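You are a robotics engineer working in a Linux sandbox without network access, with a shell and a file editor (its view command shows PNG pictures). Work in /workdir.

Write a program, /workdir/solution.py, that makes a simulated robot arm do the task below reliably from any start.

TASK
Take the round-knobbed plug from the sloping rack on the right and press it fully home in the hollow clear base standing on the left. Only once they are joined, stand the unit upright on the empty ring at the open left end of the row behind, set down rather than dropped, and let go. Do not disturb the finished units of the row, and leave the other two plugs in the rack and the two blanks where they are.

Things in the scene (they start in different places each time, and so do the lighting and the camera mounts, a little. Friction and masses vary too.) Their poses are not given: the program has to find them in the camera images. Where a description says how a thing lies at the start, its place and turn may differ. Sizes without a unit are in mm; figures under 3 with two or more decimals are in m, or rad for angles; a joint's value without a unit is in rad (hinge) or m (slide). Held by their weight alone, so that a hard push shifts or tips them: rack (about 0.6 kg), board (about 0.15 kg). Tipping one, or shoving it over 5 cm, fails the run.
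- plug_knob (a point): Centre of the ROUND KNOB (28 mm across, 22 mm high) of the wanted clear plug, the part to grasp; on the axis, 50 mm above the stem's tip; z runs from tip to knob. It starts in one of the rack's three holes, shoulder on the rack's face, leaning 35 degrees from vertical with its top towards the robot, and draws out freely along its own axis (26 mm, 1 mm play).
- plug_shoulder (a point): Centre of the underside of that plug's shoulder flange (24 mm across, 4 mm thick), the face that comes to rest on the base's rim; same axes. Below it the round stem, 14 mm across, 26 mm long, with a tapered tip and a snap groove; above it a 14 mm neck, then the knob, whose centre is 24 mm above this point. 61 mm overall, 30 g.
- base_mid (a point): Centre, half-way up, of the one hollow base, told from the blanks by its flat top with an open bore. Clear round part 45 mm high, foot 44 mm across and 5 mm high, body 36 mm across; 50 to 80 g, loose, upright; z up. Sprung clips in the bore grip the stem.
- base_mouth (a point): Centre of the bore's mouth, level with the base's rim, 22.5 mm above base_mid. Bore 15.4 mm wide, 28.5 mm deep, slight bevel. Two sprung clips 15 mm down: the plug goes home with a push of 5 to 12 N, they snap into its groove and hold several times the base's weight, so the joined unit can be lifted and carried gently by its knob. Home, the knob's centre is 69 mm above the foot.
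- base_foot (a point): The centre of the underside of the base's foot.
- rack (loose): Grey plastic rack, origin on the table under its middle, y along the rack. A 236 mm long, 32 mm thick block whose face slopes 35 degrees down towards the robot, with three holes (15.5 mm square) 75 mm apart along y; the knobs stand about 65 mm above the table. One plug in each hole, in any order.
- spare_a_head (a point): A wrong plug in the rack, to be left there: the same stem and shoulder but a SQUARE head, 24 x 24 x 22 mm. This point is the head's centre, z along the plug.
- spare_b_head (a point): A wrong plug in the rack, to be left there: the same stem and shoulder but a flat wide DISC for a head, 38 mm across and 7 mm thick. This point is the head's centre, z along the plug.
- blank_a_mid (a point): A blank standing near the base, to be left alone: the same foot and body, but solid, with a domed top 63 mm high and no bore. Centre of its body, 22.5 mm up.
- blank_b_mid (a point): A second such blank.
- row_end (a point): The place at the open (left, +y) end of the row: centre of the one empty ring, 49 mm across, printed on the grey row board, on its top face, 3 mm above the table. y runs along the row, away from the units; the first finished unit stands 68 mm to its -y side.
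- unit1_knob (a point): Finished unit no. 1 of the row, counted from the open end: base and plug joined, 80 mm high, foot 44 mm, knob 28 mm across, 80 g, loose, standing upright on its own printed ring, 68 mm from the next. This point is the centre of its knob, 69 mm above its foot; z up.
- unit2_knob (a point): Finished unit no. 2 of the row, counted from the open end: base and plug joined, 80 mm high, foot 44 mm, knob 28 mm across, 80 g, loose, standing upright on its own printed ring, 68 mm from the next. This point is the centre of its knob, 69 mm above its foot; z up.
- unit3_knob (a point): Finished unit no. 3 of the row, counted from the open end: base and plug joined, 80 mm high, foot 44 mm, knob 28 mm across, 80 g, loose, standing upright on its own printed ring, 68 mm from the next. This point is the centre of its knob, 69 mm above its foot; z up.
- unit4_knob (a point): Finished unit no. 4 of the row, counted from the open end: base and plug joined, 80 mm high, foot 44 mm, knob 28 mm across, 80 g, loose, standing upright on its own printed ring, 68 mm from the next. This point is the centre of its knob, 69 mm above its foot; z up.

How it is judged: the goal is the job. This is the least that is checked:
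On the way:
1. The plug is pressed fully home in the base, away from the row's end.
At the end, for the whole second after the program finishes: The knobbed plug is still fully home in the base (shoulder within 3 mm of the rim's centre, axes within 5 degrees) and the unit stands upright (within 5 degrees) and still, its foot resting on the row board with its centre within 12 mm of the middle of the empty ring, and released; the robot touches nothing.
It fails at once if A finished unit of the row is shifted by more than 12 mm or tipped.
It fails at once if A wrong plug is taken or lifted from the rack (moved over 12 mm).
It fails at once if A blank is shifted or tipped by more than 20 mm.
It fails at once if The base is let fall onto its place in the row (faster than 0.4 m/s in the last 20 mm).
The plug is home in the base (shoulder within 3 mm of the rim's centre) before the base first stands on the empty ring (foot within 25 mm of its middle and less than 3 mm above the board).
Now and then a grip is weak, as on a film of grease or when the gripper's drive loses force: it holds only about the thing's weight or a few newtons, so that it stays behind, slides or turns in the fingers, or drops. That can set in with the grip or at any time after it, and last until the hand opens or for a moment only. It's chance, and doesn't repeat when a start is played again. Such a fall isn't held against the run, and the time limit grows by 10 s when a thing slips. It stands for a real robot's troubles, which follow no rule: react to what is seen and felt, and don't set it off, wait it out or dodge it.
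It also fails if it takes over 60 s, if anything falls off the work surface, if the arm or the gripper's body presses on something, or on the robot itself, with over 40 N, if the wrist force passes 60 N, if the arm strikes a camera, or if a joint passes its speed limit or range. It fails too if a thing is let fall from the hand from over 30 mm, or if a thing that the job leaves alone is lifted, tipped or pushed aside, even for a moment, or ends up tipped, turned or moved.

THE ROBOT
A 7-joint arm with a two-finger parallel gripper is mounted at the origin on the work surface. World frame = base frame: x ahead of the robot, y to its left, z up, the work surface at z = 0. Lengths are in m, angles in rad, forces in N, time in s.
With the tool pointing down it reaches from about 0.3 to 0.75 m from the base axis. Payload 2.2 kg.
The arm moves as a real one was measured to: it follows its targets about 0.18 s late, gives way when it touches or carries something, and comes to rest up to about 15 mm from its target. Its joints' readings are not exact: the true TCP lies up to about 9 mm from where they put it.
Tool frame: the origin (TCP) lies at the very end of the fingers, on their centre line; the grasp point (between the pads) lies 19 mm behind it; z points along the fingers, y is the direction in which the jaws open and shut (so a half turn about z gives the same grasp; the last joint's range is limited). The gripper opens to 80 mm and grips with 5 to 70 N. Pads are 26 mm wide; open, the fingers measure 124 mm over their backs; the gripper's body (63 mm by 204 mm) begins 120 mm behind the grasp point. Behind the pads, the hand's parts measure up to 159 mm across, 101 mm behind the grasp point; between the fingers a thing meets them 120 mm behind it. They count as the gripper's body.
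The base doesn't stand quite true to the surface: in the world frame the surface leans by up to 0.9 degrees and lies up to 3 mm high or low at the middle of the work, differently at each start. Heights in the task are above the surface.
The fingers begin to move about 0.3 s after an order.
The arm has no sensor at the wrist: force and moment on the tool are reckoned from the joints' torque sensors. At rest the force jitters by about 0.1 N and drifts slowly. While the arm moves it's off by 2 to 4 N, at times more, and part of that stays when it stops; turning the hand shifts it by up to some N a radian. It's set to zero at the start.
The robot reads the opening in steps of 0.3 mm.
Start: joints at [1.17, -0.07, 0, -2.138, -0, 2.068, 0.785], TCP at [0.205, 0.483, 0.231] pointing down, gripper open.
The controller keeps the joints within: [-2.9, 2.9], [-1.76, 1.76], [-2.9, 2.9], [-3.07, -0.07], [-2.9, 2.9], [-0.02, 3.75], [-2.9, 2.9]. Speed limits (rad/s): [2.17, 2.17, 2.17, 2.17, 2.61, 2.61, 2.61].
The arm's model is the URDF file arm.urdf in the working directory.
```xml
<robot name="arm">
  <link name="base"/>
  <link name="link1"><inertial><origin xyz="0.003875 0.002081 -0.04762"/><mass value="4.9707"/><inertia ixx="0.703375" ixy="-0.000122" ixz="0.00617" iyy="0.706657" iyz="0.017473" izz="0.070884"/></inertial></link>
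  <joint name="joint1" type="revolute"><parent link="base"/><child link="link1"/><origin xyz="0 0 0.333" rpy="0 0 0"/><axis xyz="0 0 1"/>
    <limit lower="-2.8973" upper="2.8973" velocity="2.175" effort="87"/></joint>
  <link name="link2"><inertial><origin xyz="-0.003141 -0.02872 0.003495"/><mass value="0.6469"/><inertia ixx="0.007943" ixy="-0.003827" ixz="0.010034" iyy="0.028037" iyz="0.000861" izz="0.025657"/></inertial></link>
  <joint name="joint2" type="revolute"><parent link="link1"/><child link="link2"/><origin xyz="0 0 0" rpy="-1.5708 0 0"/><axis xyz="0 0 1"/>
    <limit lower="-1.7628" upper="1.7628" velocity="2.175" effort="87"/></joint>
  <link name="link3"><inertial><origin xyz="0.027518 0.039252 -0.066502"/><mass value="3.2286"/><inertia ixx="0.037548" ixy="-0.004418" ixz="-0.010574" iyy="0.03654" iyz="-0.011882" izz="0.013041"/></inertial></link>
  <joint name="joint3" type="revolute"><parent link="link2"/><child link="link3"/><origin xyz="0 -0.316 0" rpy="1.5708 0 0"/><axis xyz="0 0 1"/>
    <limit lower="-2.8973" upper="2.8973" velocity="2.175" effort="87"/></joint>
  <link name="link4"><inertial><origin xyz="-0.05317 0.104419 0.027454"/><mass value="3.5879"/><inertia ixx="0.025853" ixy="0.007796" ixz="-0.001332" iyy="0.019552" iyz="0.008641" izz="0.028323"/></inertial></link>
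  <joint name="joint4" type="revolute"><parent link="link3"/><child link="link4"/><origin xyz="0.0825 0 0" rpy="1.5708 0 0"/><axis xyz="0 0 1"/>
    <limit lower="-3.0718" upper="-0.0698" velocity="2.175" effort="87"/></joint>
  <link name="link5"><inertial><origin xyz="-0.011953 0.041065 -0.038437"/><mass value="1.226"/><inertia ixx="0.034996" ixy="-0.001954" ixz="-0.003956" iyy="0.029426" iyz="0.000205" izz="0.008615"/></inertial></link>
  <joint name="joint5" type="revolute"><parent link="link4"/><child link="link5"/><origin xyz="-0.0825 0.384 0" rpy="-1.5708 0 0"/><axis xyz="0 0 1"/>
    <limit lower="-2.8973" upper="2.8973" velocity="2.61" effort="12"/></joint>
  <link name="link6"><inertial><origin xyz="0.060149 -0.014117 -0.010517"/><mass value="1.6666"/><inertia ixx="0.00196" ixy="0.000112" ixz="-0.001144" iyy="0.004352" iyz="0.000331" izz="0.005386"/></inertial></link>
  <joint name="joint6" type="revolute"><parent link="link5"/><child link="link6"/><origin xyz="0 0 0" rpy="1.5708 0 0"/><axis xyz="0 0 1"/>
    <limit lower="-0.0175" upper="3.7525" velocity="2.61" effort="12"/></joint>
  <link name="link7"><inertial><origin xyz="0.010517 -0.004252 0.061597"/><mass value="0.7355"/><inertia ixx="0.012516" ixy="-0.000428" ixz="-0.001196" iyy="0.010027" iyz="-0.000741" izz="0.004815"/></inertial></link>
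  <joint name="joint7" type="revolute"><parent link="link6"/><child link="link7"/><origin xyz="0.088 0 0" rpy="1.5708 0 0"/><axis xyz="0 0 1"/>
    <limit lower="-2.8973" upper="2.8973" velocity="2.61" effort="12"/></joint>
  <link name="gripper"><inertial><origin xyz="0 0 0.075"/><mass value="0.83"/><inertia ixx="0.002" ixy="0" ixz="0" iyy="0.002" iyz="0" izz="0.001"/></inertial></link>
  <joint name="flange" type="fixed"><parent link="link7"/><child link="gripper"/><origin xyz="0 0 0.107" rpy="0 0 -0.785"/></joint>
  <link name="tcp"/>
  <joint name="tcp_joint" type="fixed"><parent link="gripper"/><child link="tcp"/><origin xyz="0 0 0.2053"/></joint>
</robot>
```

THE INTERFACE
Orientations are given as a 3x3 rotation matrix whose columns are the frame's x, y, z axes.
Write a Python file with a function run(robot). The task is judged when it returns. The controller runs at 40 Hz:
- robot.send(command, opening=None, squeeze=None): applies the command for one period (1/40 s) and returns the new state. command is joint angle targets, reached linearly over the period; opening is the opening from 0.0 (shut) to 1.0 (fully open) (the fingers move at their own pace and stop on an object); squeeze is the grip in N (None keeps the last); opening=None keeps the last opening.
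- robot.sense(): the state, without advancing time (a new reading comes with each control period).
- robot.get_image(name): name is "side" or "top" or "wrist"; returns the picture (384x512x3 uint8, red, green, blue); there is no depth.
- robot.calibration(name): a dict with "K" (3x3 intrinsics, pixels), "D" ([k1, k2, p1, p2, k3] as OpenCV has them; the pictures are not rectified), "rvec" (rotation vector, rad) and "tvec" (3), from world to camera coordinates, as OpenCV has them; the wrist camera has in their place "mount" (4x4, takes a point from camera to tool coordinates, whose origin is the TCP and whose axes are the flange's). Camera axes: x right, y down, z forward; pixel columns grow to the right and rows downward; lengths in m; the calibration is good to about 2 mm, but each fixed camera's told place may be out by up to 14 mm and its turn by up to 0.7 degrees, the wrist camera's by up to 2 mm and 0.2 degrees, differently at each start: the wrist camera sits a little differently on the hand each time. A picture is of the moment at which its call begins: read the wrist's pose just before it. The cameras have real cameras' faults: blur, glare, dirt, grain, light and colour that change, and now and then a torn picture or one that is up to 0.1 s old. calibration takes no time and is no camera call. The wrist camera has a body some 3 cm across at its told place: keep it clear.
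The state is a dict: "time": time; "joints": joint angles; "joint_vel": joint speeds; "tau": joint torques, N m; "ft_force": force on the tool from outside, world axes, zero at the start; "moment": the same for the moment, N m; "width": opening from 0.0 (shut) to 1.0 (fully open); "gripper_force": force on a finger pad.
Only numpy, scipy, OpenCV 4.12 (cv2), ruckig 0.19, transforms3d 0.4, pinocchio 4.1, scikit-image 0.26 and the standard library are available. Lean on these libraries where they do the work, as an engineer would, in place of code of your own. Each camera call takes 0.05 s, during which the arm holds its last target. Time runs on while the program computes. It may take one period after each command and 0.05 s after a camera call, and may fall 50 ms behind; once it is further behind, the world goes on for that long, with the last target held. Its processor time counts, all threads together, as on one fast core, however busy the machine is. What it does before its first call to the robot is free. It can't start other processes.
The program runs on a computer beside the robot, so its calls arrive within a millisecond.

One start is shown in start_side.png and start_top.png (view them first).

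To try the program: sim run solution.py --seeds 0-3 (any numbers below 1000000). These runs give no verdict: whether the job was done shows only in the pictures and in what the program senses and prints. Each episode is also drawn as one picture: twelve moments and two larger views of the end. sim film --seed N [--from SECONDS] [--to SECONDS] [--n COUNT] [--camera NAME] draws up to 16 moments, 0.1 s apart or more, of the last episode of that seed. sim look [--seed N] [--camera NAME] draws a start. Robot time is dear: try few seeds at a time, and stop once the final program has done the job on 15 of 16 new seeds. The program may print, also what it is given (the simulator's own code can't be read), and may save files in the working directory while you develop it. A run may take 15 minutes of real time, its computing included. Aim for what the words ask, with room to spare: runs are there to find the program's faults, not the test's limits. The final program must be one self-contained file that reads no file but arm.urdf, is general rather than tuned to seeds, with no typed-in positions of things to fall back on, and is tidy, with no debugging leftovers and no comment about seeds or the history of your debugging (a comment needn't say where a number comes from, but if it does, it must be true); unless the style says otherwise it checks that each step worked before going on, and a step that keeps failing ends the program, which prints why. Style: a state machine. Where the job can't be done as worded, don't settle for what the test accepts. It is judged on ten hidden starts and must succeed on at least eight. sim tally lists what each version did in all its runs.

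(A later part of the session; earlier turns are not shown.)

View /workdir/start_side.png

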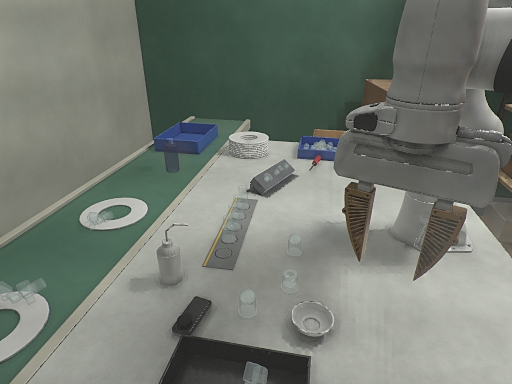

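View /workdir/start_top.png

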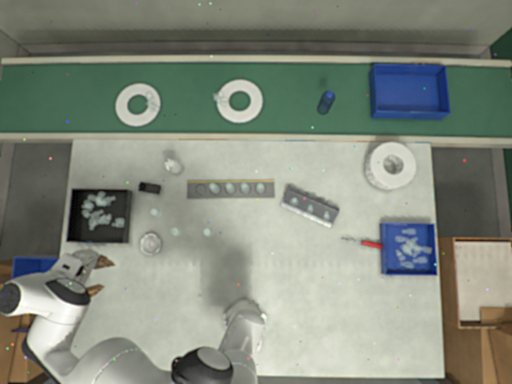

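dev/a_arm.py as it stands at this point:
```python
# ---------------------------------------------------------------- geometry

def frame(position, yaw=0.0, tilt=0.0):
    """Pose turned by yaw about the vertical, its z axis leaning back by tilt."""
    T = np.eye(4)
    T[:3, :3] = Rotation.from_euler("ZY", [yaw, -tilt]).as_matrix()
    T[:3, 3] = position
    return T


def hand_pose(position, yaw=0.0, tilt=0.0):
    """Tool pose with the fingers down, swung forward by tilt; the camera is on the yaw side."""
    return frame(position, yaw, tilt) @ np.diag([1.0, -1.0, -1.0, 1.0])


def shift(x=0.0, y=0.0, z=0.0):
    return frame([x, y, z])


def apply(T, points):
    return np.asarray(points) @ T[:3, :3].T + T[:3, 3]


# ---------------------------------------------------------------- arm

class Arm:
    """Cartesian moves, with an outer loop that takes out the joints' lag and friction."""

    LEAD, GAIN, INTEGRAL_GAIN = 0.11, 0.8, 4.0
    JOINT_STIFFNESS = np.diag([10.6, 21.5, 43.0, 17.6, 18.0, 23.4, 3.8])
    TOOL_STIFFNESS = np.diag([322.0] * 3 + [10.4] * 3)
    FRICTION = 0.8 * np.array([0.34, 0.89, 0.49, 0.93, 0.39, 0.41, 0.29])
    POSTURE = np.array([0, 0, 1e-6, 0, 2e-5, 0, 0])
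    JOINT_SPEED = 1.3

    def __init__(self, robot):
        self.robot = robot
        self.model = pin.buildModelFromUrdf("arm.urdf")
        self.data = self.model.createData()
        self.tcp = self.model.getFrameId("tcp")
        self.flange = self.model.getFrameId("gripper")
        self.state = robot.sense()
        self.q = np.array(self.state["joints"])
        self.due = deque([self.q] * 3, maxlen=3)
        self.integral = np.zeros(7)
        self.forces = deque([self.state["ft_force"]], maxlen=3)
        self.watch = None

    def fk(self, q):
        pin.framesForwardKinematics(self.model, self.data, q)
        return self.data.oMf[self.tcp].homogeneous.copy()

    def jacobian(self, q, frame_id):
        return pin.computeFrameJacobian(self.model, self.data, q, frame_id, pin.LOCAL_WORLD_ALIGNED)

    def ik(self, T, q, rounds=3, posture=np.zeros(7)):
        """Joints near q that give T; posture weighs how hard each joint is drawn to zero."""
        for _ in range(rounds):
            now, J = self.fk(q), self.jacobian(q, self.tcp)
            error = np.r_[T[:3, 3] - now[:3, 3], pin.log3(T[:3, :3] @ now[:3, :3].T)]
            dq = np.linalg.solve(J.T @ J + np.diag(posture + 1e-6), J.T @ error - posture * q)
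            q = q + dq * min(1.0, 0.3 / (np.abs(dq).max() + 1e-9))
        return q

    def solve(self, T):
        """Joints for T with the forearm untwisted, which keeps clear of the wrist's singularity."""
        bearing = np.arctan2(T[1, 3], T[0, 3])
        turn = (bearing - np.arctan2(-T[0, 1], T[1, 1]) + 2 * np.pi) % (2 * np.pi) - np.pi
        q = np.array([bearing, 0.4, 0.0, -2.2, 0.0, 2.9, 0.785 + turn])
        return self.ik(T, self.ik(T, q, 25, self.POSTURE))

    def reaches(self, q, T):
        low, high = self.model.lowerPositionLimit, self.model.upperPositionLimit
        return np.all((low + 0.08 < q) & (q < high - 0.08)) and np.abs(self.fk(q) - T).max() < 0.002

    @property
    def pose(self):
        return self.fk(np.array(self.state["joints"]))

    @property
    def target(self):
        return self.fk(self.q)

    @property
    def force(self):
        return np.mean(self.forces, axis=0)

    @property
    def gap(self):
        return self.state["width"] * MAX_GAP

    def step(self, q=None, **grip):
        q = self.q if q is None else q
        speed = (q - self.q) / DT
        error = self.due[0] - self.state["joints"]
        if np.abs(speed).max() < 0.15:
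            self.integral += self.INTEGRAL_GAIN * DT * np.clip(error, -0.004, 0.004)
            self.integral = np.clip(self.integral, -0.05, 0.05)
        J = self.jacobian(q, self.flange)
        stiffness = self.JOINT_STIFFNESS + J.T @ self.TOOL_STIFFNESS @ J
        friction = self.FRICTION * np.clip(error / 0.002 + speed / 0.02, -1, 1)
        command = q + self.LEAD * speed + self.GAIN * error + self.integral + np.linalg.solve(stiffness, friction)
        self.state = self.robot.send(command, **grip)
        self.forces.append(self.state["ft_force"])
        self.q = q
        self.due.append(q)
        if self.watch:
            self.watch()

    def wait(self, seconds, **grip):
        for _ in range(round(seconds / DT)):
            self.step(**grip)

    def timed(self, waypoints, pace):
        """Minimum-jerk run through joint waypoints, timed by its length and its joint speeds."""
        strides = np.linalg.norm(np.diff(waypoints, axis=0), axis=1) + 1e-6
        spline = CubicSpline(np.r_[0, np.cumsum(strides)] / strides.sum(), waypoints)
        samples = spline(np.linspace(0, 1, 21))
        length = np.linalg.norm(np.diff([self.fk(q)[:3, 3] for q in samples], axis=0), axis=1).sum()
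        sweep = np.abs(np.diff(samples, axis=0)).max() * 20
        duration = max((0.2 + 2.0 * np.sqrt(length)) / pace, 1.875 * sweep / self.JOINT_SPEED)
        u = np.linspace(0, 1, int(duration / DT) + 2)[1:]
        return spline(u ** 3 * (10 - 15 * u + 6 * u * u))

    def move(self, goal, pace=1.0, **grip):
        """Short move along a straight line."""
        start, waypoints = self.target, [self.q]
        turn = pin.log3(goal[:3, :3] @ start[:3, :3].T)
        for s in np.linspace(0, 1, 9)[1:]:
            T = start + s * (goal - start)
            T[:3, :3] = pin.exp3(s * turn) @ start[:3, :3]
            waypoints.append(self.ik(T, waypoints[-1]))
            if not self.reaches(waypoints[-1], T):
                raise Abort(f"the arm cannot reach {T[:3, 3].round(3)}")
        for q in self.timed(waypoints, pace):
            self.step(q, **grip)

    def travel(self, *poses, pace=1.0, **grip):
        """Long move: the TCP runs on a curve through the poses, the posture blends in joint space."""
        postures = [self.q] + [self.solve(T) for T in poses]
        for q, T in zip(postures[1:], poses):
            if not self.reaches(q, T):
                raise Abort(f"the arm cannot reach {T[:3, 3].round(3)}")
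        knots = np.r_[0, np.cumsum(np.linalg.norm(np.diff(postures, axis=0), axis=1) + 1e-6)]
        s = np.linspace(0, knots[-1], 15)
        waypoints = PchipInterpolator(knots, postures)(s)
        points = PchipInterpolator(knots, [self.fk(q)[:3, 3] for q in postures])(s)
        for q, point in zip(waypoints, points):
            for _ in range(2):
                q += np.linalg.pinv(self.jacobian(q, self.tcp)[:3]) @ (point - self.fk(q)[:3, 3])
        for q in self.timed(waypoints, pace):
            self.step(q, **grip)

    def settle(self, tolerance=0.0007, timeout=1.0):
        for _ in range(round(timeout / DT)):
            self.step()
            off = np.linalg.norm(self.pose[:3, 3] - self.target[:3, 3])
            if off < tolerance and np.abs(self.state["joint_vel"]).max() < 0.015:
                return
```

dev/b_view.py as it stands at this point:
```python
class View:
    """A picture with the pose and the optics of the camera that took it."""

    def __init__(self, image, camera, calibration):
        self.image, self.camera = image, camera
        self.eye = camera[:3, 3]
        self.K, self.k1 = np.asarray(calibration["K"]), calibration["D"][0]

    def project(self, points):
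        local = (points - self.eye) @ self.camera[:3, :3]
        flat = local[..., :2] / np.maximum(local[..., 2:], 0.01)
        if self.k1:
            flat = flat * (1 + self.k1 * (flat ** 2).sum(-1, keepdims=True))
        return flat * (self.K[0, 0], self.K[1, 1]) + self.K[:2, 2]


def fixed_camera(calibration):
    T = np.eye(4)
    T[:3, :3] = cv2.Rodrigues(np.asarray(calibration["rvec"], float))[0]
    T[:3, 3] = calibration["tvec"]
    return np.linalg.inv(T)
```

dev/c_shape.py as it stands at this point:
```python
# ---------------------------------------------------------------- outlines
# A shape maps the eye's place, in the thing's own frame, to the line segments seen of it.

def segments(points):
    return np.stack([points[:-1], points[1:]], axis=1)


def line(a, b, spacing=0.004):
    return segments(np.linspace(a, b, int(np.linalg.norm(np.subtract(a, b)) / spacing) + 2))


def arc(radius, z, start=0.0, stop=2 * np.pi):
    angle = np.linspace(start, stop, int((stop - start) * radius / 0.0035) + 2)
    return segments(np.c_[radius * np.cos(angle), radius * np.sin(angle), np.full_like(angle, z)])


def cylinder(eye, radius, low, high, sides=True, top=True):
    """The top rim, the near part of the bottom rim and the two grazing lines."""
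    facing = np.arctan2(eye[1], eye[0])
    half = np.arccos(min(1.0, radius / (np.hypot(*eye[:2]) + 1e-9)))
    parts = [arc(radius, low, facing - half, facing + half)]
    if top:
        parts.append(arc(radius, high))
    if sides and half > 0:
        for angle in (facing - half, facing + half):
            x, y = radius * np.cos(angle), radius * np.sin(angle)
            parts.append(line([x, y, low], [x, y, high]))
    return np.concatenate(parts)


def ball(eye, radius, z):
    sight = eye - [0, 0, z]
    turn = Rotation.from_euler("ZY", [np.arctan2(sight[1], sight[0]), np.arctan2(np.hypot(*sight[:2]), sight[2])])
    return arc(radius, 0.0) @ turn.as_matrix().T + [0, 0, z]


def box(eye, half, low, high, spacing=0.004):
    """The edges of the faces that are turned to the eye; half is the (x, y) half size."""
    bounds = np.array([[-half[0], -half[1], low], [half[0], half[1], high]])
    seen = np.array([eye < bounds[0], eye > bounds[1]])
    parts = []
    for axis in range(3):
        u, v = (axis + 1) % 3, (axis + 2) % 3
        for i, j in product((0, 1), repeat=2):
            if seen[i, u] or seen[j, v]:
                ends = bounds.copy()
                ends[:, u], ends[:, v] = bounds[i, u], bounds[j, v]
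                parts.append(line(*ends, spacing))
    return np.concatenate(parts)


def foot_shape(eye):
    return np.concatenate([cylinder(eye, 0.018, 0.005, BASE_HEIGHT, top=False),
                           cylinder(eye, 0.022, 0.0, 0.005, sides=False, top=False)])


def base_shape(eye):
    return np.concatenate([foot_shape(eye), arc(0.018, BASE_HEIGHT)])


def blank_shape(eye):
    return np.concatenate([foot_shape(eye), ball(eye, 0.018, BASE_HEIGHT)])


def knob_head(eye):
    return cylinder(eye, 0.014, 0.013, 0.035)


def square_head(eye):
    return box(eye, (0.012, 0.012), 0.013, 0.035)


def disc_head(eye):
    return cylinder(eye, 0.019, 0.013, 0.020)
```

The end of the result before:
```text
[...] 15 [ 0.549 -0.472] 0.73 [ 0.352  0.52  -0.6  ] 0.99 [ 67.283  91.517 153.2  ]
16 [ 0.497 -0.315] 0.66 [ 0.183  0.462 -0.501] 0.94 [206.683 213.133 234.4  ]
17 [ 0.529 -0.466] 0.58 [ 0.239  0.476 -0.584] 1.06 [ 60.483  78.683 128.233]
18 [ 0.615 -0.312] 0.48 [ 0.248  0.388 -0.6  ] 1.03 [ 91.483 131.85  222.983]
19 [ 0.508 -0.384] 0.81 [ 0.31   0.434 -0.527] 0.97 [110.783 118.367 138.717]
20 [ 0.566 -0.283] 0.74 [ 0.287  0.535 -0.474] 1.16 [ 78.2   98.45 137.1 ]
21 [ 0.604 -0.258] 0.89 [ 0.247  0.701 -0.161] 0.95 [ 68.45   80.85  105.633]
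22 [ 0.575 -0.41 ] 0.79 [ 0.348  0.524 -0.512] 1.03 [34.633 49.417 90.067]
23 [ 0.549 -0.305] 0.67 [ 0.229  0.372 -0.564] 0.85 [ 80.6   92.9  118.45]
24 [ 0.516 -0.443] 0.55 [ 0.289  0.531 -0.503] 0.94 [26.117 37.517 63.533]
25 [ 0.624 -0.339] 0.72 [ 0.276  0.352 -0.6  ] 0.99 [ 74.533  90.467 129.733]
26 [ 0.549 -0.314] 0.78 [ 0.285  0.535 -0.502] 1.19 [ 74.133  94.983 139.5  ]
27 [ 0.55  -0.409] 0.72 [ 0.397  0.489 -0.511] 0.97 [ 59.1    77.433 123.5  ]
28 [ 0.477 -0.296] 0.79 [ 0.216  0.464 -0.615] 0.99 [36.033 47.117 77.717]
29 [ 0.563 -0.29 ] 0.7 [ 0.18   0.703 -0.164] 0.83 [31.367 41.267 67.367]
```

```bash
cd /workdir; mkdir -p src; cat > src/0head.py <<'E'
"""Join the round-knobbed plug to the hollow base and stand the unit on the row's empty ring.

The clear parts are found by fitting their projected outlines to wrist pictures. The joint readings
err differently in each posture, so every thing is looked at again from close by before it is touched.

Frames: a plug's origin is under its shoulder, a base's is under its foot; z runs up their axes.
"""
from collections import deque
from functools import cached_property
from itertools import permutations, product

import cv2
import numpy as np
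import pinocchio as pin
from scipy.interpolate import CubicSpline, PchipInterpolator
from scipy.spatial.transform import Rotation

DT = 1 / 40
MAX_GAP = 0.080
OPENING = 0.65              # share of MAX_GAP that clears a knob and its neighbours
SQUEEZE = 60.0
BASE_HEIGHT = 0.045
STEM_LENGTH = 0.026
KNOB_CENTRE = 0.024
KNOB_WIDTH = 0.028
TIP_CLEARANCE = 0.007       # of the finger tips above the shoulder of a grasped plug
RACK_TILT = np.radians(35)
RACK_HOLE_HEIGHT = 0.046
RACK_HOLES = (0.075, 0.0, -0.075)
ROW_PITCH = 0.068
BOARD_SIZE = (0.088, 0.402)
BOARD_THICKNESS = 0.003
RING_OFFSET = 2 * ROW_PITCH  # from the middle of the board
CRUISE = 0.11               # TCP height at which a held plug clears the blanks
LINE_INSET = 0.001          # the dark line round a clear part shows this far inside its outline


class Abort(Exception):
    """The job cannot go on."""


class Dropped(Exception):
    """The knob has left the fingers."""


E
python - <<'E'
s=open('dev/a_arm.py').read()
s=s.replace('''

# ---------------------------------------------------------------- arm''','''

def heading(T):
    return np.arctan2(-T[0, 1], T[1, 1])


def bearing(T):
    return np.arctan2(T[1, 3], T[0, 3])


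def apart(A, B):
    """Horizontal distance between two poses."""
    return np.linalg.norm(A[:2, 3] - B[:2, 3])


def displaced(pose, steps):
    """The pose moved by each row of steps: three shifts and a rotation vector, in its own frame."""
    moves = np.tile(np.eye(4), (len(steps), 1, 1))
    moves[:, :3, 3] = steps[:, :3]
    moves[:, :3, :3] = Rotation.from_rotvec(steps[:, 3:]).as_matrix()
    return pose @ moves


GRASP = hand_pose([0, 0, TIP_CLEARANCE])    # the tool in the plug's frame
SEATED = shift(z=BASE_HEIGHT)               # the plug in the base's frame, when home


# ---------------------------------------------------------------- arm''')
s=s.replace('''        bearing = np.arctan2(T[1, 3], T[0, 3])
        turn = (bearing - np.arctan2(-T[0, 1], T[1, 1]) + 2 * np.pi) % (2 * np.pi) - np.pi
        q = np.array([bearing,''','''        turn = (bearing(T) - heading(T)) % (2 * np.pi) - np.pi
        q = np.array([bearing(T),''')
s=s.replace('''def step(self, q=None, **grip):
        q = self.q if q is None else q''','''def step(self, q=None, integrate=True, **grip):
        q = self.q if q is None else q''').replace("if np.abs(speed).max() < 0.15:","if integrate and np.abs(speed).max() < 0.15:")
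s=s.replace("        self.watch = None\n","        self.holding = False\n")
s=s.replace('''        if self.watch:
            self.watch()
''','''        if self.holding and self.gap < 0.7 * KNOB_WIDTH:
            self.holding = False
            for share in np.linspace(1, 0, 8)[1:]:
                self.step(self.q + share * speed * DT)
            raise Dropped
''')
s+='''
    def push(self, direction, distance, speed, limit, rest):
        """Advance until the force against the move, less the reading at rest, passes limit. True if it did."""
        start = self.target
        for reach in np.arange(speed * DT, distance + speed * DT, speed * DT):
            load = (rest - self.force) @ direction
            if load > limit:
                return True
            self.step(self.ik(shift(*direction * reach) @ start, self.q), integrate=load < 3)
        return False

    def ease(self):
        """Take the load off a contact by bringing the target back to where the arm is."""
        for q in np.linspace(self.q, self.state["joints"], 11)[1:]:
            self.step(q, integrate=False)

    def grip(self, opening):
        """Order the fingers and wait until they have stopped."""
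        self.holding = False
        gaps = deque(maxlen=5)
        self.wait(0.35, opening=opening, squeeze=SQUEEZE, integrate=False)
        for _ in range(round(1.5 / DT)):
            self.step(integrate=False)
            gaps.append(self.gap)
            if len(gaps) == gaps.maxlen and np.ptp(gaps) < 0.0004:
                return


'''
s=s.replace("    def wait(self, seconds, **grip):\n        for _ in range(round(seconds / DT)):\n            self.step(**grip)","    def wait(self, seconds, **options):\n        for _ in range(round(seconds / DT)):\n            self.step(**options)")
open('src/1arm.py','w').write(s)
E
cat > src/2view.py <<'E'
# ---------------------------------------------------------------- pictures

class View:
    """A picture with the pose and the optics of the camera that took it.

    Its cues (edges, soft_edges, lines, outlines) hold, per pixel, the doubled-angle direction
    across a contour, scaled by how clearly it stands out, and whether the pixel shows the scene.
    """

    def __init__(self, image, camera, calibration):
        self.image, self.camera = image, camera
        self.K, self.k1 = np.asarray(calibration["K"]), calibration["D"][0]
        self.mask = np.ones(image.shape[:2], np.float32)

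    @property
    def eye(self):
        return self.camera[:3, 3]

    def project(self, points):
        local = (points - self.eye) @ self.camera[:3, :3]
        flat = local[..., :2] / np.maximum(local[..., 2:], 0.01)
        if self.k1:
            flat = flat * (1 + self.k1 * (flat ** 2).sum(-1, keepdims=True))
        return (flat * (self.K[0, 0], self.K[1, 1]) + self.K[:2, 2]).astype(np.float32)

    def hide_hand(self, tool, gap):
        """Mask the fingers and the gripper's body."""
        profile = ((-0.002, 0.002), (0.003, 0.002), (0.038, -0.075), (0.040, -0.14), (-0.002, -0.14))
        for side in (-1, 1):
            corners = [[x, side * (gap / 2 + y), z] for x in (-0.015, 0.015) for y, z in profile]
            cv2.fillConvexPoly(self.mask, cv2.convexHull(self.project(apply(tool, corners)).round().astype(int)), 0)
        self.mask[335:] = 0

    def masked(self, field):
        return np.dstack([field * self.mask[..., None], self.mask])

    @cached_property
    def edges(self):
        colour = np.log(cv2.GaussianBlur(self.image.astype(np.float32), (0, 0), 0.6) + 10)
        channels = cv2.transform(colour, np.array([[0.3, 0.5, 0.2], [-1.0, 0.7, 0.3]], np.float32))
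        gx, gy = (cv2.Scharr(channels, -1, dx, 1 - dx, scale=1 / 32) for dx in (1, 0))
        xx, yy, xy = (m[..., 0] + m[..., 1] for m in (gx * gx, gy * gy, gx * gy))
        tensor = cv2.GaussianBlur(np.dstack([xx - yy, 2 * xy, xx + yy]), (0, 0), 0.8)
        energy = tensor[..., 2]
        noise = np.percentile(energy[::4, ::4], 30) + 1e-8
        around = cv2.GaussianBlur(energy, (0, 0), 3.0)
        return self.masked(tensor[..., :2] / (0.6 * energy + 0.6 * around + 3 * noise)[..., None])

    @cached_property
    def soft_edges(self):
        return cv2.GaussianBlur(self.edges, (0, 0), 1.5)

    @cached_property
    def lines(self):
        """The hair-thin dark lines that clear parts show along their contours."""
        grey = np.log(cv2.GaussianBlur(self.image.mean(2, dtype=np.float32), (0, 0), 0.5) + 10)
        xx, yy, xy = (cv2.Sobel(grey, -1, dx, dy, ksize=3, scale=0.25) for dx, dy in ((2, 0), (0, 2), (1, 1)))
        spread = np.hypot(xx - yy, 2 * xy) + 1e-6
        slope = np.hypot(*(cv2.Sobel(grey, -1, dx, 1 - dx, scale=0.125) for dx in (1, 0)))
        depth = np.clip(np.minimum(spread, xx + yy) - 0.5 * slope, 0, None)
        noise = np.median(spread[::4, ::4])
        return self.masked(np.dstack([xx - yy, 2 * xy]) * (depth / (depth + 3 * noise) / spread)[..., None])

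    @cached_property
    def outlines(self):
        return self.masked(self.lines[..., :2] + 0.3 * self.edges[..., :2])


def fixed_camera(calibration):
    T = np.eye(4)
    T[:3, :3] = cv2.Rodrigues(np.asarray(calibration["rvec"], float))[0]
    T[:3, 3] = calibration["tvec"]
    return np.linalg.inv(T)


# ---------------------------------------------------------------- shapes
# A shape maps the eye's place, in the thing's own frame, to the line segments seen of the thing.

def segments(points):
    return np.stack([points[:-1], points[1:]], axis=1)


def line(a, b, spacing=0.004):
    return segments(np.linspace(a, b, int(np.linalg.norm(np.subtract(a, b)) / spacing) + 2))


def arc(radius, z, start=0.0, stop=2 * np.pi):
    angle = np.linspace(start, stop, int((stop - start) * radius / 0.0035) + 2)
    return segments(np.column_stack([radius * np.cos(angle), radius * np.sin(angle), np.full_like(angle, z)]))


def rectangle(size):
    corners = np.array([[-1, -1, 0], [1, -1, 0], [1, 1, 0], [-1, 1, 0]]) * [*size, 0] / 2
    return np.concatenate([line(corners[i - 1], corners[i], 0.004 if i % 2 else 0.010) for i in range(4)])


def grazing(eye, radius):
    """The two angles between which a cylinder about the z axis faces the eye."""
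    facing = np.arctan2(eye[1], eye[0])
    half = np.arccos(min(1.0, radius / (np.hypot(*eye[:2]) + 1e-9)))
    return facing - half, facing + half


def near_arc(eye, radius, z):
    return arc(radius, z, *grazing(eye, radius))


def far_arc(eye, radius, z):
    first, last = grazing(eye, radius)
    return arc(radius, z, last, first + 2 * np.pi)


def wall(eye, radius, low, high):
    """A cylinder's two grazing lines and the near part of its bottom rim."""
    feet = [(radius * np.cos(angle), radius * np.sin(angle)) for angle in grazing(eye, radius)]
    return np.concatenate([near_arc(eye, radius, low)] + [line([*foot, low], [*foot, high]) for foot in feet])


def cylinder(eye, radius, low, high):
    return np.concatenate([wall(eye, radius, low, high), arc(radius, high)])


def ball(eye, radius, z):
    sight = eye - [0, 0, z]
    turn = Rotation.from_euler("ZY", [np.arctan2(sight[1], sight[0]), np.arctan2(np.hypot(*sight[:2]), sight[2])])
    return arc(radius, 0.0) @ turn.as_matrix().T + [0, 0, z]


def box(eye, half, low, high):
    """The edges of those faces of a square block that are turned to the eye."""
    bounds = np.array([[-half, -half, low], [half, half, high]])
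    seen = np.array([eye < bounds[0], eye > bounds[1]])
    edges = []
    for axis, i, j in product(range(3), range(2), range(2)):
        u, v = (axis + 1) % 3, (axis + 2) % 3
        if seen[i, u] or seen[j, v]:
            ends = bounds.copy()
            ends[:, u], ends[:, v] = bounds[i, u], bounds[j, v]
            edges.append(line(*ends))
    return np.concatenate(edges)


def placed(shape, pose):
    inverse = np.linalg.inv(pose)
    return lambda eye: apply(pose, shape(apply(inverse, eye)))


def union(*shapes):
    return lambda eye: np.concatenate([shape(eye) for shape in shapes])


def standing_part(eye):
    """A base or a blank, roughly."""
    return np.concatenate([cylinder(eye, 0.018, 0.005, BASE_HEIGHT), near_arc(eye, 0.022, 0.0)])


def body_lines(eye):
    return np.concatenate([wall(eye, 0.018 - LINE_INSET, 0.005, BASE_HEIGHT), near_arc(eye, 0.022 - LINE_INSET, 0.0)])


def base_lines(eye):
    radius, bore_floor = 0.018 - LINE_INSET, BASE_HEIGHT - 0.0285
    return np.concatenate([body_lines(eye), far_arc(eye, radius, BASE_HEIGHT), near_arc(eye, radius, bore_floor)])


def blank_lines(eye):
    return np.concatenate([body_lines(eye), ball(eye, 0.018 - LINE_INSET, BASE_HEIGHT)])


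def knob_head(eye):
    return cylinder(eye, KNOB_WIDTH / 2, 0.013, 0.035)


def square_head(eye):
    return box(eye, 0.012, 0.013, 0.035)


def disc_head(eye):
    return cylinder(eye, 0.019, 0.013, 0.020)


def rack_face(eye):
    return rectangle((0.066, 0.236))


def row_board(eye):
    """The printed rings and the board's outline, about the empty ring."""
    rings = [arc(0.0235, 0.0) - [0, i * ROW_PITCH, 0] for i in range(5)]
    return np.concatenate(rings + [rectangle(BOARD_SIZE) - [0, RING_OFFSET, 0]])


def open_pads(eye):
    """The tips and the rear edges of the wide open fingers' pads, in the tool frame."""
    return np.concatenate([line([-0.013, y, 0], end, 0.002) for y in (-MAX_GAP / 2, MAX_GAP / 2)
                           for end in ([0.013, y, 0], [-0.013, y, -0.06])])


# ---------------------------------------------------------------- fitting

def clarity(views, shape, poses, cue="edges"):
    """For each of some nearby poses, how well the pictures back the shape: 0 on bare table, 1 if crisp."""
    poses = np.reshape(poses, (-1, 4, 4))
    inverse = np.linalg.inv(poses[len(poses) // 2])
    backed, visible = np.zeros(len(poses)), np.zeros(len(poses))
    for view in views:
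        ends = shape(apply(inverse, view.eye)).reshape(-1, 3)
        batch = 5000 // len(ends) + 1
        for i in range(0, len(poses), batch):
            some = poses[i:i + batch]
            pixels = view.project(ends @ some[:, :3, :3].transpose(0, 2, 1) + some[:, None, :3, 3])
            a, b = pixels[:, ::2], pixels[:, 1::2]
            field = cv2.remap(getattr(view, cue), (a + b) / 2, None, cv2.INTER_LINEAR)
            dx, dy = b[..., 0] - a[..., 0], b[..., 1] - a[..., 1]
            length = np.hypot(dx, dy) + 1e-6
            backed[i:i + batch] += (((dy * dy - dx * dx) * field[..., 0] - 2 * dx * dy * field[..., 1]) / length).sum(1)
            visible[i:i + batch] += (length * field[..., 2]).sum(1)
    return backed / (visible + 30)


def lattice(x=(0, 0), y=(0, 0), z=(0, 0), roll=(0, 0), pitch=(0, 0), yaw=(0, 0)):
    """All combinations of steps; each freedom is given as (step, number of steps to either side)."""
    axes = [step * np.arange(-count, count + 1) for step, count in (x, y, z, roll, pitch, yaw)]
    return np.stack(np.meshgrid(*axes, indexing="ij"), axis=-1).reshape(-1, 6)


def search(views, shape, pose, steps, cue="edges"):
    poses = displaced(pose, steps)
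    scores = clarity(views, shape, poses, cue)
    return poses[scores.argmax()], scores.max()


def refine(views, shape, pose, cue="edges", rounds=7, **first_steps):
    """Pattern search over the named freedoms."""
    steps = lattice(**{name: (step, 1) for name, step in first_steps.items()})
    for i in range(rounds):
        pose, score = search(views, shape, pose, steps * 0.7 ** i, cue)
    return pose, score


def distinct(ranked, distance):
    """The poses, best first, without those that lie close to a better one."""
    kept = []
    for pose in ranked:
        if all(apart(pose, other) > distance for other in kept):
            kept.append(pose)
    return kept


# ---------------------------------------------------------------- finding things

def find_slabs(view, size, height, yaws, sideways):
    """Rough poses, best first, of grey rectangles darker than the table, with y within sideways."""
    step, band = 0.004, 3
    across, along = (round(side / 2 / step) for side in size)
    grey = np.log(cv2.medianBlur(view.image, 3).mean(2, dtype=np.float32) + 8)
    blue = (view.image[..., 2] > 1.35 * view.image[..., 0] + 8).astype(np.float32)
    u, v = np.meshgrid(np.arange(0.3, 0.9, step), np.arange(-0.6, 0.6, step), indexing="ij")
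    found = []
    for yaw in yaws:
        points = apply(frame([0, 0, height], yaw), np.dstack([u, v, 0 * u]))
        x, y, pixels = points[..., 0], points[..., 1], view.project(points)
        flat = cv2.remap(grey, pixels, None, cv2.INTER_LINEAR)
        side = cv2.blur(flat, (along // 2 * 2 - 3, 2 * band - 1))
        end = cv2.blur(flat, (2 * band - 1, 2 * across - 5))
        rises = [np.roll(side, (a * (across + band), half), (0, 1)) - np.roll(side, (a * (across - band), half), (0, 1))
                 for a in (-1, 1) for half in (-along // 2, along // 2)]
        rises += [np.roll(end, a * (along + band), 1) - np.roll(end, a * (along - band), 1) for a in (-1, 1)]
        plain = cv2.blur(cv2.remap(blue, pixels, None, cv2.INTER_LINEAR), (2 * along, 2 * across)) < 0.15
        in_reach = (x > 0.35) & (np.hypot(x, y) < 0.78) & (sideways[0] < y) & (y < sideways[1])
        score = (np.min(rises, 0) + np.minimum(rises, 0.4).mean(0)) * plain * in_reach
        peak = np.unravel_index(score.argmax(), score.shape)
        if score[peak] > 0.05:
            found.append((score[peak], frame([x[peak], y[peak], 0], yaw)))
    return distinct([pose for _, pose in sorted(found, key=lambda item: -item[0])], 0.06)


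def fit_ring(view, ring):
    """The empty ring, from a guess that is good to a few centimetres."""
    ring, _ = search([view], row_board, ring, lattice(x=(0.006, 7), y=(0.006, 8), yaw=(0.025, 2)), "soft_edges")
    ring, _ = refine([view], row_board, ring, "soft_edges", 3, x=0.003, y=0.003, z=0.004, yaw=0.012)
    return refine([view], row_board, ring, x=0.001, y=0.001, z=0.002, yaw=0.005)


def on_board(ring, pose, margin=0.0):
    x, y, _ = apply(np.linalg.inv(ring), pose[:3, 3])
    return abs(x) < BOARD_SIZE[0] / 2 + margin and abs(y + RING_OFFSET) < BOARD_SIZE[1] / 2 + margin


def find_standing_parts(views, ring):
    """The three likeliest clear parts standing on the left half of the table."""
    tile = lattice(x=(0.005, 4), y=(0.005, 4))
    found = [search(views, standing_part, shift(x, y, ring[2, 3] - BOARD_THICKNESS), tile)
             for x in np.arange(0.35, 0.66, 0.045) for y in np.arange(0.06, 0.48, 0.045)]
    ranked = [pose for pose, _ in sorted(found, key=lambda item: -item[1]) if not on_board(ring, pose, 0.012)]
    fitted = [refine(views, standing_part, pose, rounds=4, x=0.002, y=0.002, z=0.003)
              for pose in distinct(ranked, 0.04)[:5]]
    return [pose for pose, score in sorted(fitted, key=lambda item: -item[1])[:3] if score > 0.35]


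def hollowness(views, pose):
    """Evidence for the base against a blank: its flat-topped outline, and the clips' lines inside it."""
    (_, flat), (blank, domed) = (refine(views, shape, pose, "outlines", 5, x=0.001, y=0.001, z=0.002)
                                 for shape in (base_lines, blank_lines))
    clips = np.concatenate([arc(radius, BASE_HEIGHT - 0.015)[:, 0] for radius in np.arange(0.003, 0.0115, 0.001)])
    marks = area = 0.0
    for view in views:
        pixels = view.project(apply(pose, clips))
        outline = view.project(placed(blank_lines, blank)(view.eye).reshape(-1, 3))
        unexplained = np.linalg.norm(pixels[:, None] - outline, axis=2).min(1) > 2.2
        field = cv2.remap(view.lines, pixels[None], None, cv2.INTER_LINEAR)[0, unexplained]
        marks += np.hypot(field[:, 0], field[:, 1]).sum()
        area += field[:, 2].sum()
    return flat - domed + marks / (area + 1)


def fit_base(views, base):
    """The base, from a guess that is good to a centimetre."""
    base, _ = search(views, standing_part, base, lattice(x=(0.002, 6), y=(0.002, 6), z=(0.004, 1)))
    base, _ = search(views, base_lines, base, lattice(x=(0.0008, 3), y=(0.0008, 3), z=(0.0015, 3)), "outlines")
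    return refine(views, base_lines, base, "outlines", 5, x=0.0004, y=0.0004, z=0.001)


def hole(rack, index):
    """The frame of a plug in the rack, whose own frame is level and lies in the middle hole's mouth."""
    return rack @ frame([0, RACK_HOLES[index], 0], tilt=RACK_TILT)


def fit_rack(view, rack, reach):
    """The rack, from a guess that is good to reach; depth comes from its known size."""
    face = placed(rack_face, hole(np.eye(4), 1))
    loaded = union(face, *[placed(knob_head, hole(np.eye(4), i)) for i in range(3)])
    count = round(reach / 0.005)
    rack, _ = search([view], loaded, rack, lattice(x=(0.005, count), y=(0.005, count), yaw=(0.04, count // 3)), "soft_edges")
    rack, _ = refine([view], loaded, rack, "soft_edges", 4, x=0.002, y=0.002, z=0.004, yaw=0.02)
    return refine([view], face, rack, x=0.001, y=0.001, z=0.002, yaw=0.01)


def head_scores(view, rack):
    """Rows: the holes. Columns: how well the knob, the square and the disc fit there."""
    return np.array([[refine([view], head, hole(rack, i), rounds=3, x=0.0006, y=0.0006)[1]
                      for head in (knob_head, square_head, disc_head)] for i in range(3)])


def knob_hole(scores):
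    """The hole that has the knob, in the best way of dealing the three heads to the three holes."""
    return max(permutations(range(3)), key=lambda heads: scores[range(3), heads].sum()).index(0)


E
cat > src/3task.py <<'E'
# ---------------------------------------------------------------- the job

DOWN = np.array([0.0, 0.0, -1.0])


class Job:
    def __init__(self, robot):
        self.robot, self.arm = robot, Arm(robot)
        self.optics = robot.calibration("wrist")
        self.mount = np.asarray(self.optics["mount"])

    def picture(self, name):
        return np.sort([self.robot.get_image(name) for _ in range(3)], axis=0)[1]

    def look(self):
        arm = self.arm
        arm.settle(0.003, 0.8)
        tool = arm.pose
        view = View(self.picture("wrist"), tool @ self.mount, self.optics)
        view.hide_hand(tool, arm.gap)
        return view

    def main(self):
        arm = self.arm
        cal = self.robot.calibration("top")
        top = View(self.picture("top"), fixed_camera(cal), cal)
        boards = find_slabs(top, BOARD_SIZE, 0, np.radians(np.arange(-15, 16, 3)), (-0.15, 0.4))
        racks = find_slabs(top, (0.088, 0.24), 0.03, np.radians(np.arange(-64, 9, 4)), (-0.6, -0.15))
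        v = View(self.picture("wrist"), self.mount, self.optics)
        off, s = refine([v], open_pads, np.eye(4), x=0.0015, y=0.0015)
        self.mount = np.linalg.inv(off) @ self.mount
        say("mount", off, s)
        views = []
        for T in (hand_pose([.35, .36, .12], .3, .26), hand_pose([.38, .16, .12], .3, .26), hand_pose([.48, .20, .12], 0, .26)):
            arm.travel(T)
            views.append(self.look())
        ring, s = fit_ring(views[2], boards[0] @ shift(y=RING_OFFSET, z=0.005))
        say("ring", ring, s)
        parts = find_standing_parts(views, ring)
        h = [hollowness(views, p) for p in parts]
        base = parts[int(np.argmax(h))]
        say("base", base, np.round(h, 3))
        rack = racks[0] @ shift(z=RACK_HOLE_HEIGHT)
        arm.travel(frame(rack[:3, 3], bearing(rack)) @ hand_pose([-0.09, 0, 0.075], 0, 0.2), opening=OPENING)
        v = self.look()
        rack, s = fit_rack(v, rack, 0.045)
        scores = head_scores(v, rack)
        k = knob_hole(scores)
        say("rack", rack, s, k, scores.round(2).tolist())
        arm.travel(hole(rack, k) @ GRASP @ shift(x=-0.03, z=-0.045))
        v = self.look()
        rack, s = fit_rack(v, rack, 0.01)
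        scores += head_scores(v, rack)
        say("rack", rack, s, knob_hole(scores), scores.round(2).tolist())
        grasp = hole(rack, k) @ GRASP
        arm.move(grasp, 0.7)
        arm.settle()
        self.look()
        arm.grip(0.0)
        say("gap", arm.pose, arm.gap, arm.force)
        arm.holding = True
        arm.move(grasp @ shift(z=-0.042), 0.6)
        self.look()
        hand = frame(base[:3, 3], 0.2) @ hand_pose([0, 0, 0])
        arm.travel(hand_pose([0.43, -0.08, CRUISE]), shift(z=CRUISE) @ hand @ shift(x=-0.08, y=0.07))
        views = [self.look()]
        arm.move(shift(z=CRUISE - 0.005) @ hand @ shift(x=-0.03))
        views.append(self.look())
        base, s = fit_base(views, base)
        say("base", base, s)
        seat = frame(base[:3, 3], 0.2) @ SEATED @ GRASP
        arm.move(shift(z=STEM_LENGTH + 0.008) @ seat)
        arm.settle(0.0004)
        self.look()
        arm.push(DOWN, 0.004, 0.02, 99, arm.force)
        rest = arm.force
        r = arm.push(DOWN, 0.014, 0.02, 7, rest)
        say("entered", arm.pose - seat, r)
        if r:
            return
        r = arm.push(DOWN, 0.04, 0.02, 20, rest)
        arm.wait(0.2, integrate=False)
        say("pressed", arm.pose - seat, r, arm.force - rest)
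        arm.ease()
        self.look()
        arm.move(shift(z=0.015) @ arm.target)
        self.look()
        arm.move(shift(z=0.07) @ arm.target)
        self.look()
        goal = frame(ring[:3, 3], 0.0) @ SEATED @ GRASP
        arm.move(shift(x=-0.06, z=0.08) @ goal, 0.7)
        v = self.look()
        ring, s = fit_ring(v, ring)
        say("ring", ring, s)
        goal = frame(ring[:3, 3], 0.0) @ SEATED @ GRASP
        arm.move(shift(x=-0.06, z=0.012) @ goal)
        self.look()
        arm.move(shift(z=0.012) @ goal)
        arm.settle()
        arm.push(DOWN, 0.003, 0.02, 99, arm.force)
        r = arm.push(DOWN, 0.02, 0.02, 4, arm.force)
        say("down", arm.pose - goal, r)
        arm.ease()
        arm.grip(OPENING)
        arm.move(shift(z=0.05) @ arm.target)
        self.look()
        arm.move(shift(x=-0.08) @ arm.target)
        self.look()


def run(robot):
    Job(robot).main()
E
cat > dev/wrap.py <<'E'

import pickle as _p, time as _t, os as _os
_L=dict(steps=[],views=[]);_J=[None]
def say(name,T=None,*a):
    print(f"{_J[0].sense()['time']:5.1f} {name}",'' if T is None else np.round(T[:3,3]*1e3,1),*[np.round(x,3) if isinstance(x,(float,np.floating,np.ndarray)) else x for x in a])
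_step=Arm.step
def _s(self,*a,**k):
    try:_step(self,*a,**k)
    finally:_L['steps'].append((self.q,self.state))
Arm.step=_s
_look=Job.look
def _l(self,*a,**k):
    v=_look(self,*a,**k);_L['views'].append(dict(image=v.image,camera=v.camera,tool=self.arm.pose,gap=self.arm.gap,t=self.arm.state['time'],state=getattr(self,'current',''),scene={k:x.copy() for k,x in vars(self).items() if isinstance(x,np.ndarray)}));return v
Job.look=_l
_run=run
def run(robot):
    _J[0]=robot;_L['cal']={n:robot.calibration(n) for n in('top','side','wrist')};tag='%d'%(abs(_L['cal']['top']['tvec'][0])*1e8);print('TAG',tag)
    try:_run(robot)
    finally:_p.dump(_L,open(f'dev/tr_{tag}.pkl','wb'))
E
cat > dev/go.sh <<'E'
cd /workdir; cat src/*.py dev/wrap.py > dev/run.py; sim run dev/run.py --seeds $1 | tee dev/last.txt | grep -v TAG
awk '/^seed [0-9]+:/{s=$2;sub(":","",s)} /TAG/{print "mv dev/tr_"$2".pkl dev/s"s".pkl"}' dev/last.txt | sh
E
cat > dev/lib.py <<'E'
import glob,pickle,time
for f in sorted(glob.glob('src/*.py')):exec(open(f).read())
np.set_printoptions(precision=3,suppress=True,linewidth=170)
def say(*a):pass
def load(s):
    d=pickle.load(open(f'dev/s{s}.pkl','rb'));V=[]
    for r in d['views']:
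        v=View(r['image'],r['camera'],d['cal']['wrist']);v.hide_hand(r['tool'],r['gap']);v.tool=r['tool'];v.t=r['t'];v.r=r;V.append(v)
    return d,V
def draw(v,items,c=None,r=32,Z=5):
    c=np.array(c) if c is not None else v.project(items[0][1][:3,3]+items[0][1][:3,2]*.02).round().astype(int)
    rx,ry=(r,r) if np.isscalar(r) else r
    im=cv2.getRectSubPix(v.image,(2*rx+1,2*ry+1),tuple(map(float,c)))[...,::-1].astype('f4');lo,hi=np.percentile(im,[8,99.8])
    im=cv2.resize(np.clip((im-lo)/(hi-lo+1)*255,0,255).astype('u1'),None,fx=Z,fy=Z,interpolation=2)
    for sh,T in items:
        for p in (v.project(placed(sh,T)(v.eye).mean(1))-c+(rx+.5,ry+.5))*Z-.5: cv2.circle(im,tuple(np.round(p).astype(int)),1,(0,0,255),-1)
    cv2.putText(im,f'{v.t:.1f}',(2,14),0,.5,(0,255,255))
    return im
def grid(L,n,f='dev/o.png'):
    L=L+[0*L[0]]*(-len(L)%n);cv2.imwrite(f,np.vstack([np.hstack(L[i:i+n]) for i in range(0,len(L),n)]))
class Fake:
    def sense(s):return dict(joints=np.array([1.17,-0.07,0,-2.138,0,2.068,.785]),ft_force=np.zeros(3))
E
sh dev/go.sh 8
```

```text
seed 8: ran (35.83 s, 0.86 s of it while the program computed)
  peaks (forces smoothed over 0.04 s; joint_speed as a share of its limit): {'wrist_N': 21.23, 'joint_speed': 0.62}
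  printed:
      0.5 mount [-0.5 -1.7  0. ] 0.713
      5.7 ring [648.1 171.7   4. ] 0.938
      6.1 base [448.  217.    1.4] [-0.053 -0.021  0.196]
      8.0 rack [ 509.2 -253.8   48.7] 0.926 0 [[0.48, 0.22, 0.17], [0.27, 0.2, 0.67], [0.13, 0.2, 0.16]]
      9.8 rack [ 512.6 -248.9   47. ] 0.986 0 [[1.08, 0.61, 0.34], [0.63, 0.39, 1.28], [0.48, 0.65, 0.22]]
     12.7 gap [ 534.8 -177.4   53.3] 0.024 [-1.119  5.892 -3.281]
     18.1 base [448.8 214.5   1.4] 0.558
     20.8 entered [ 0.4  0.6 18.2] False
     22.4 pressed [ 0.8  0.3 -1.4] True [-5.112 -2.03  22.278]
     26.7 ring [650.7 165.6   5.6] 0.885
     30.8 down [ 0.6 -0.1 -2.5] True
seed 8 drawn, picture: /workdir/pics/film_15_8.png
1 run
```

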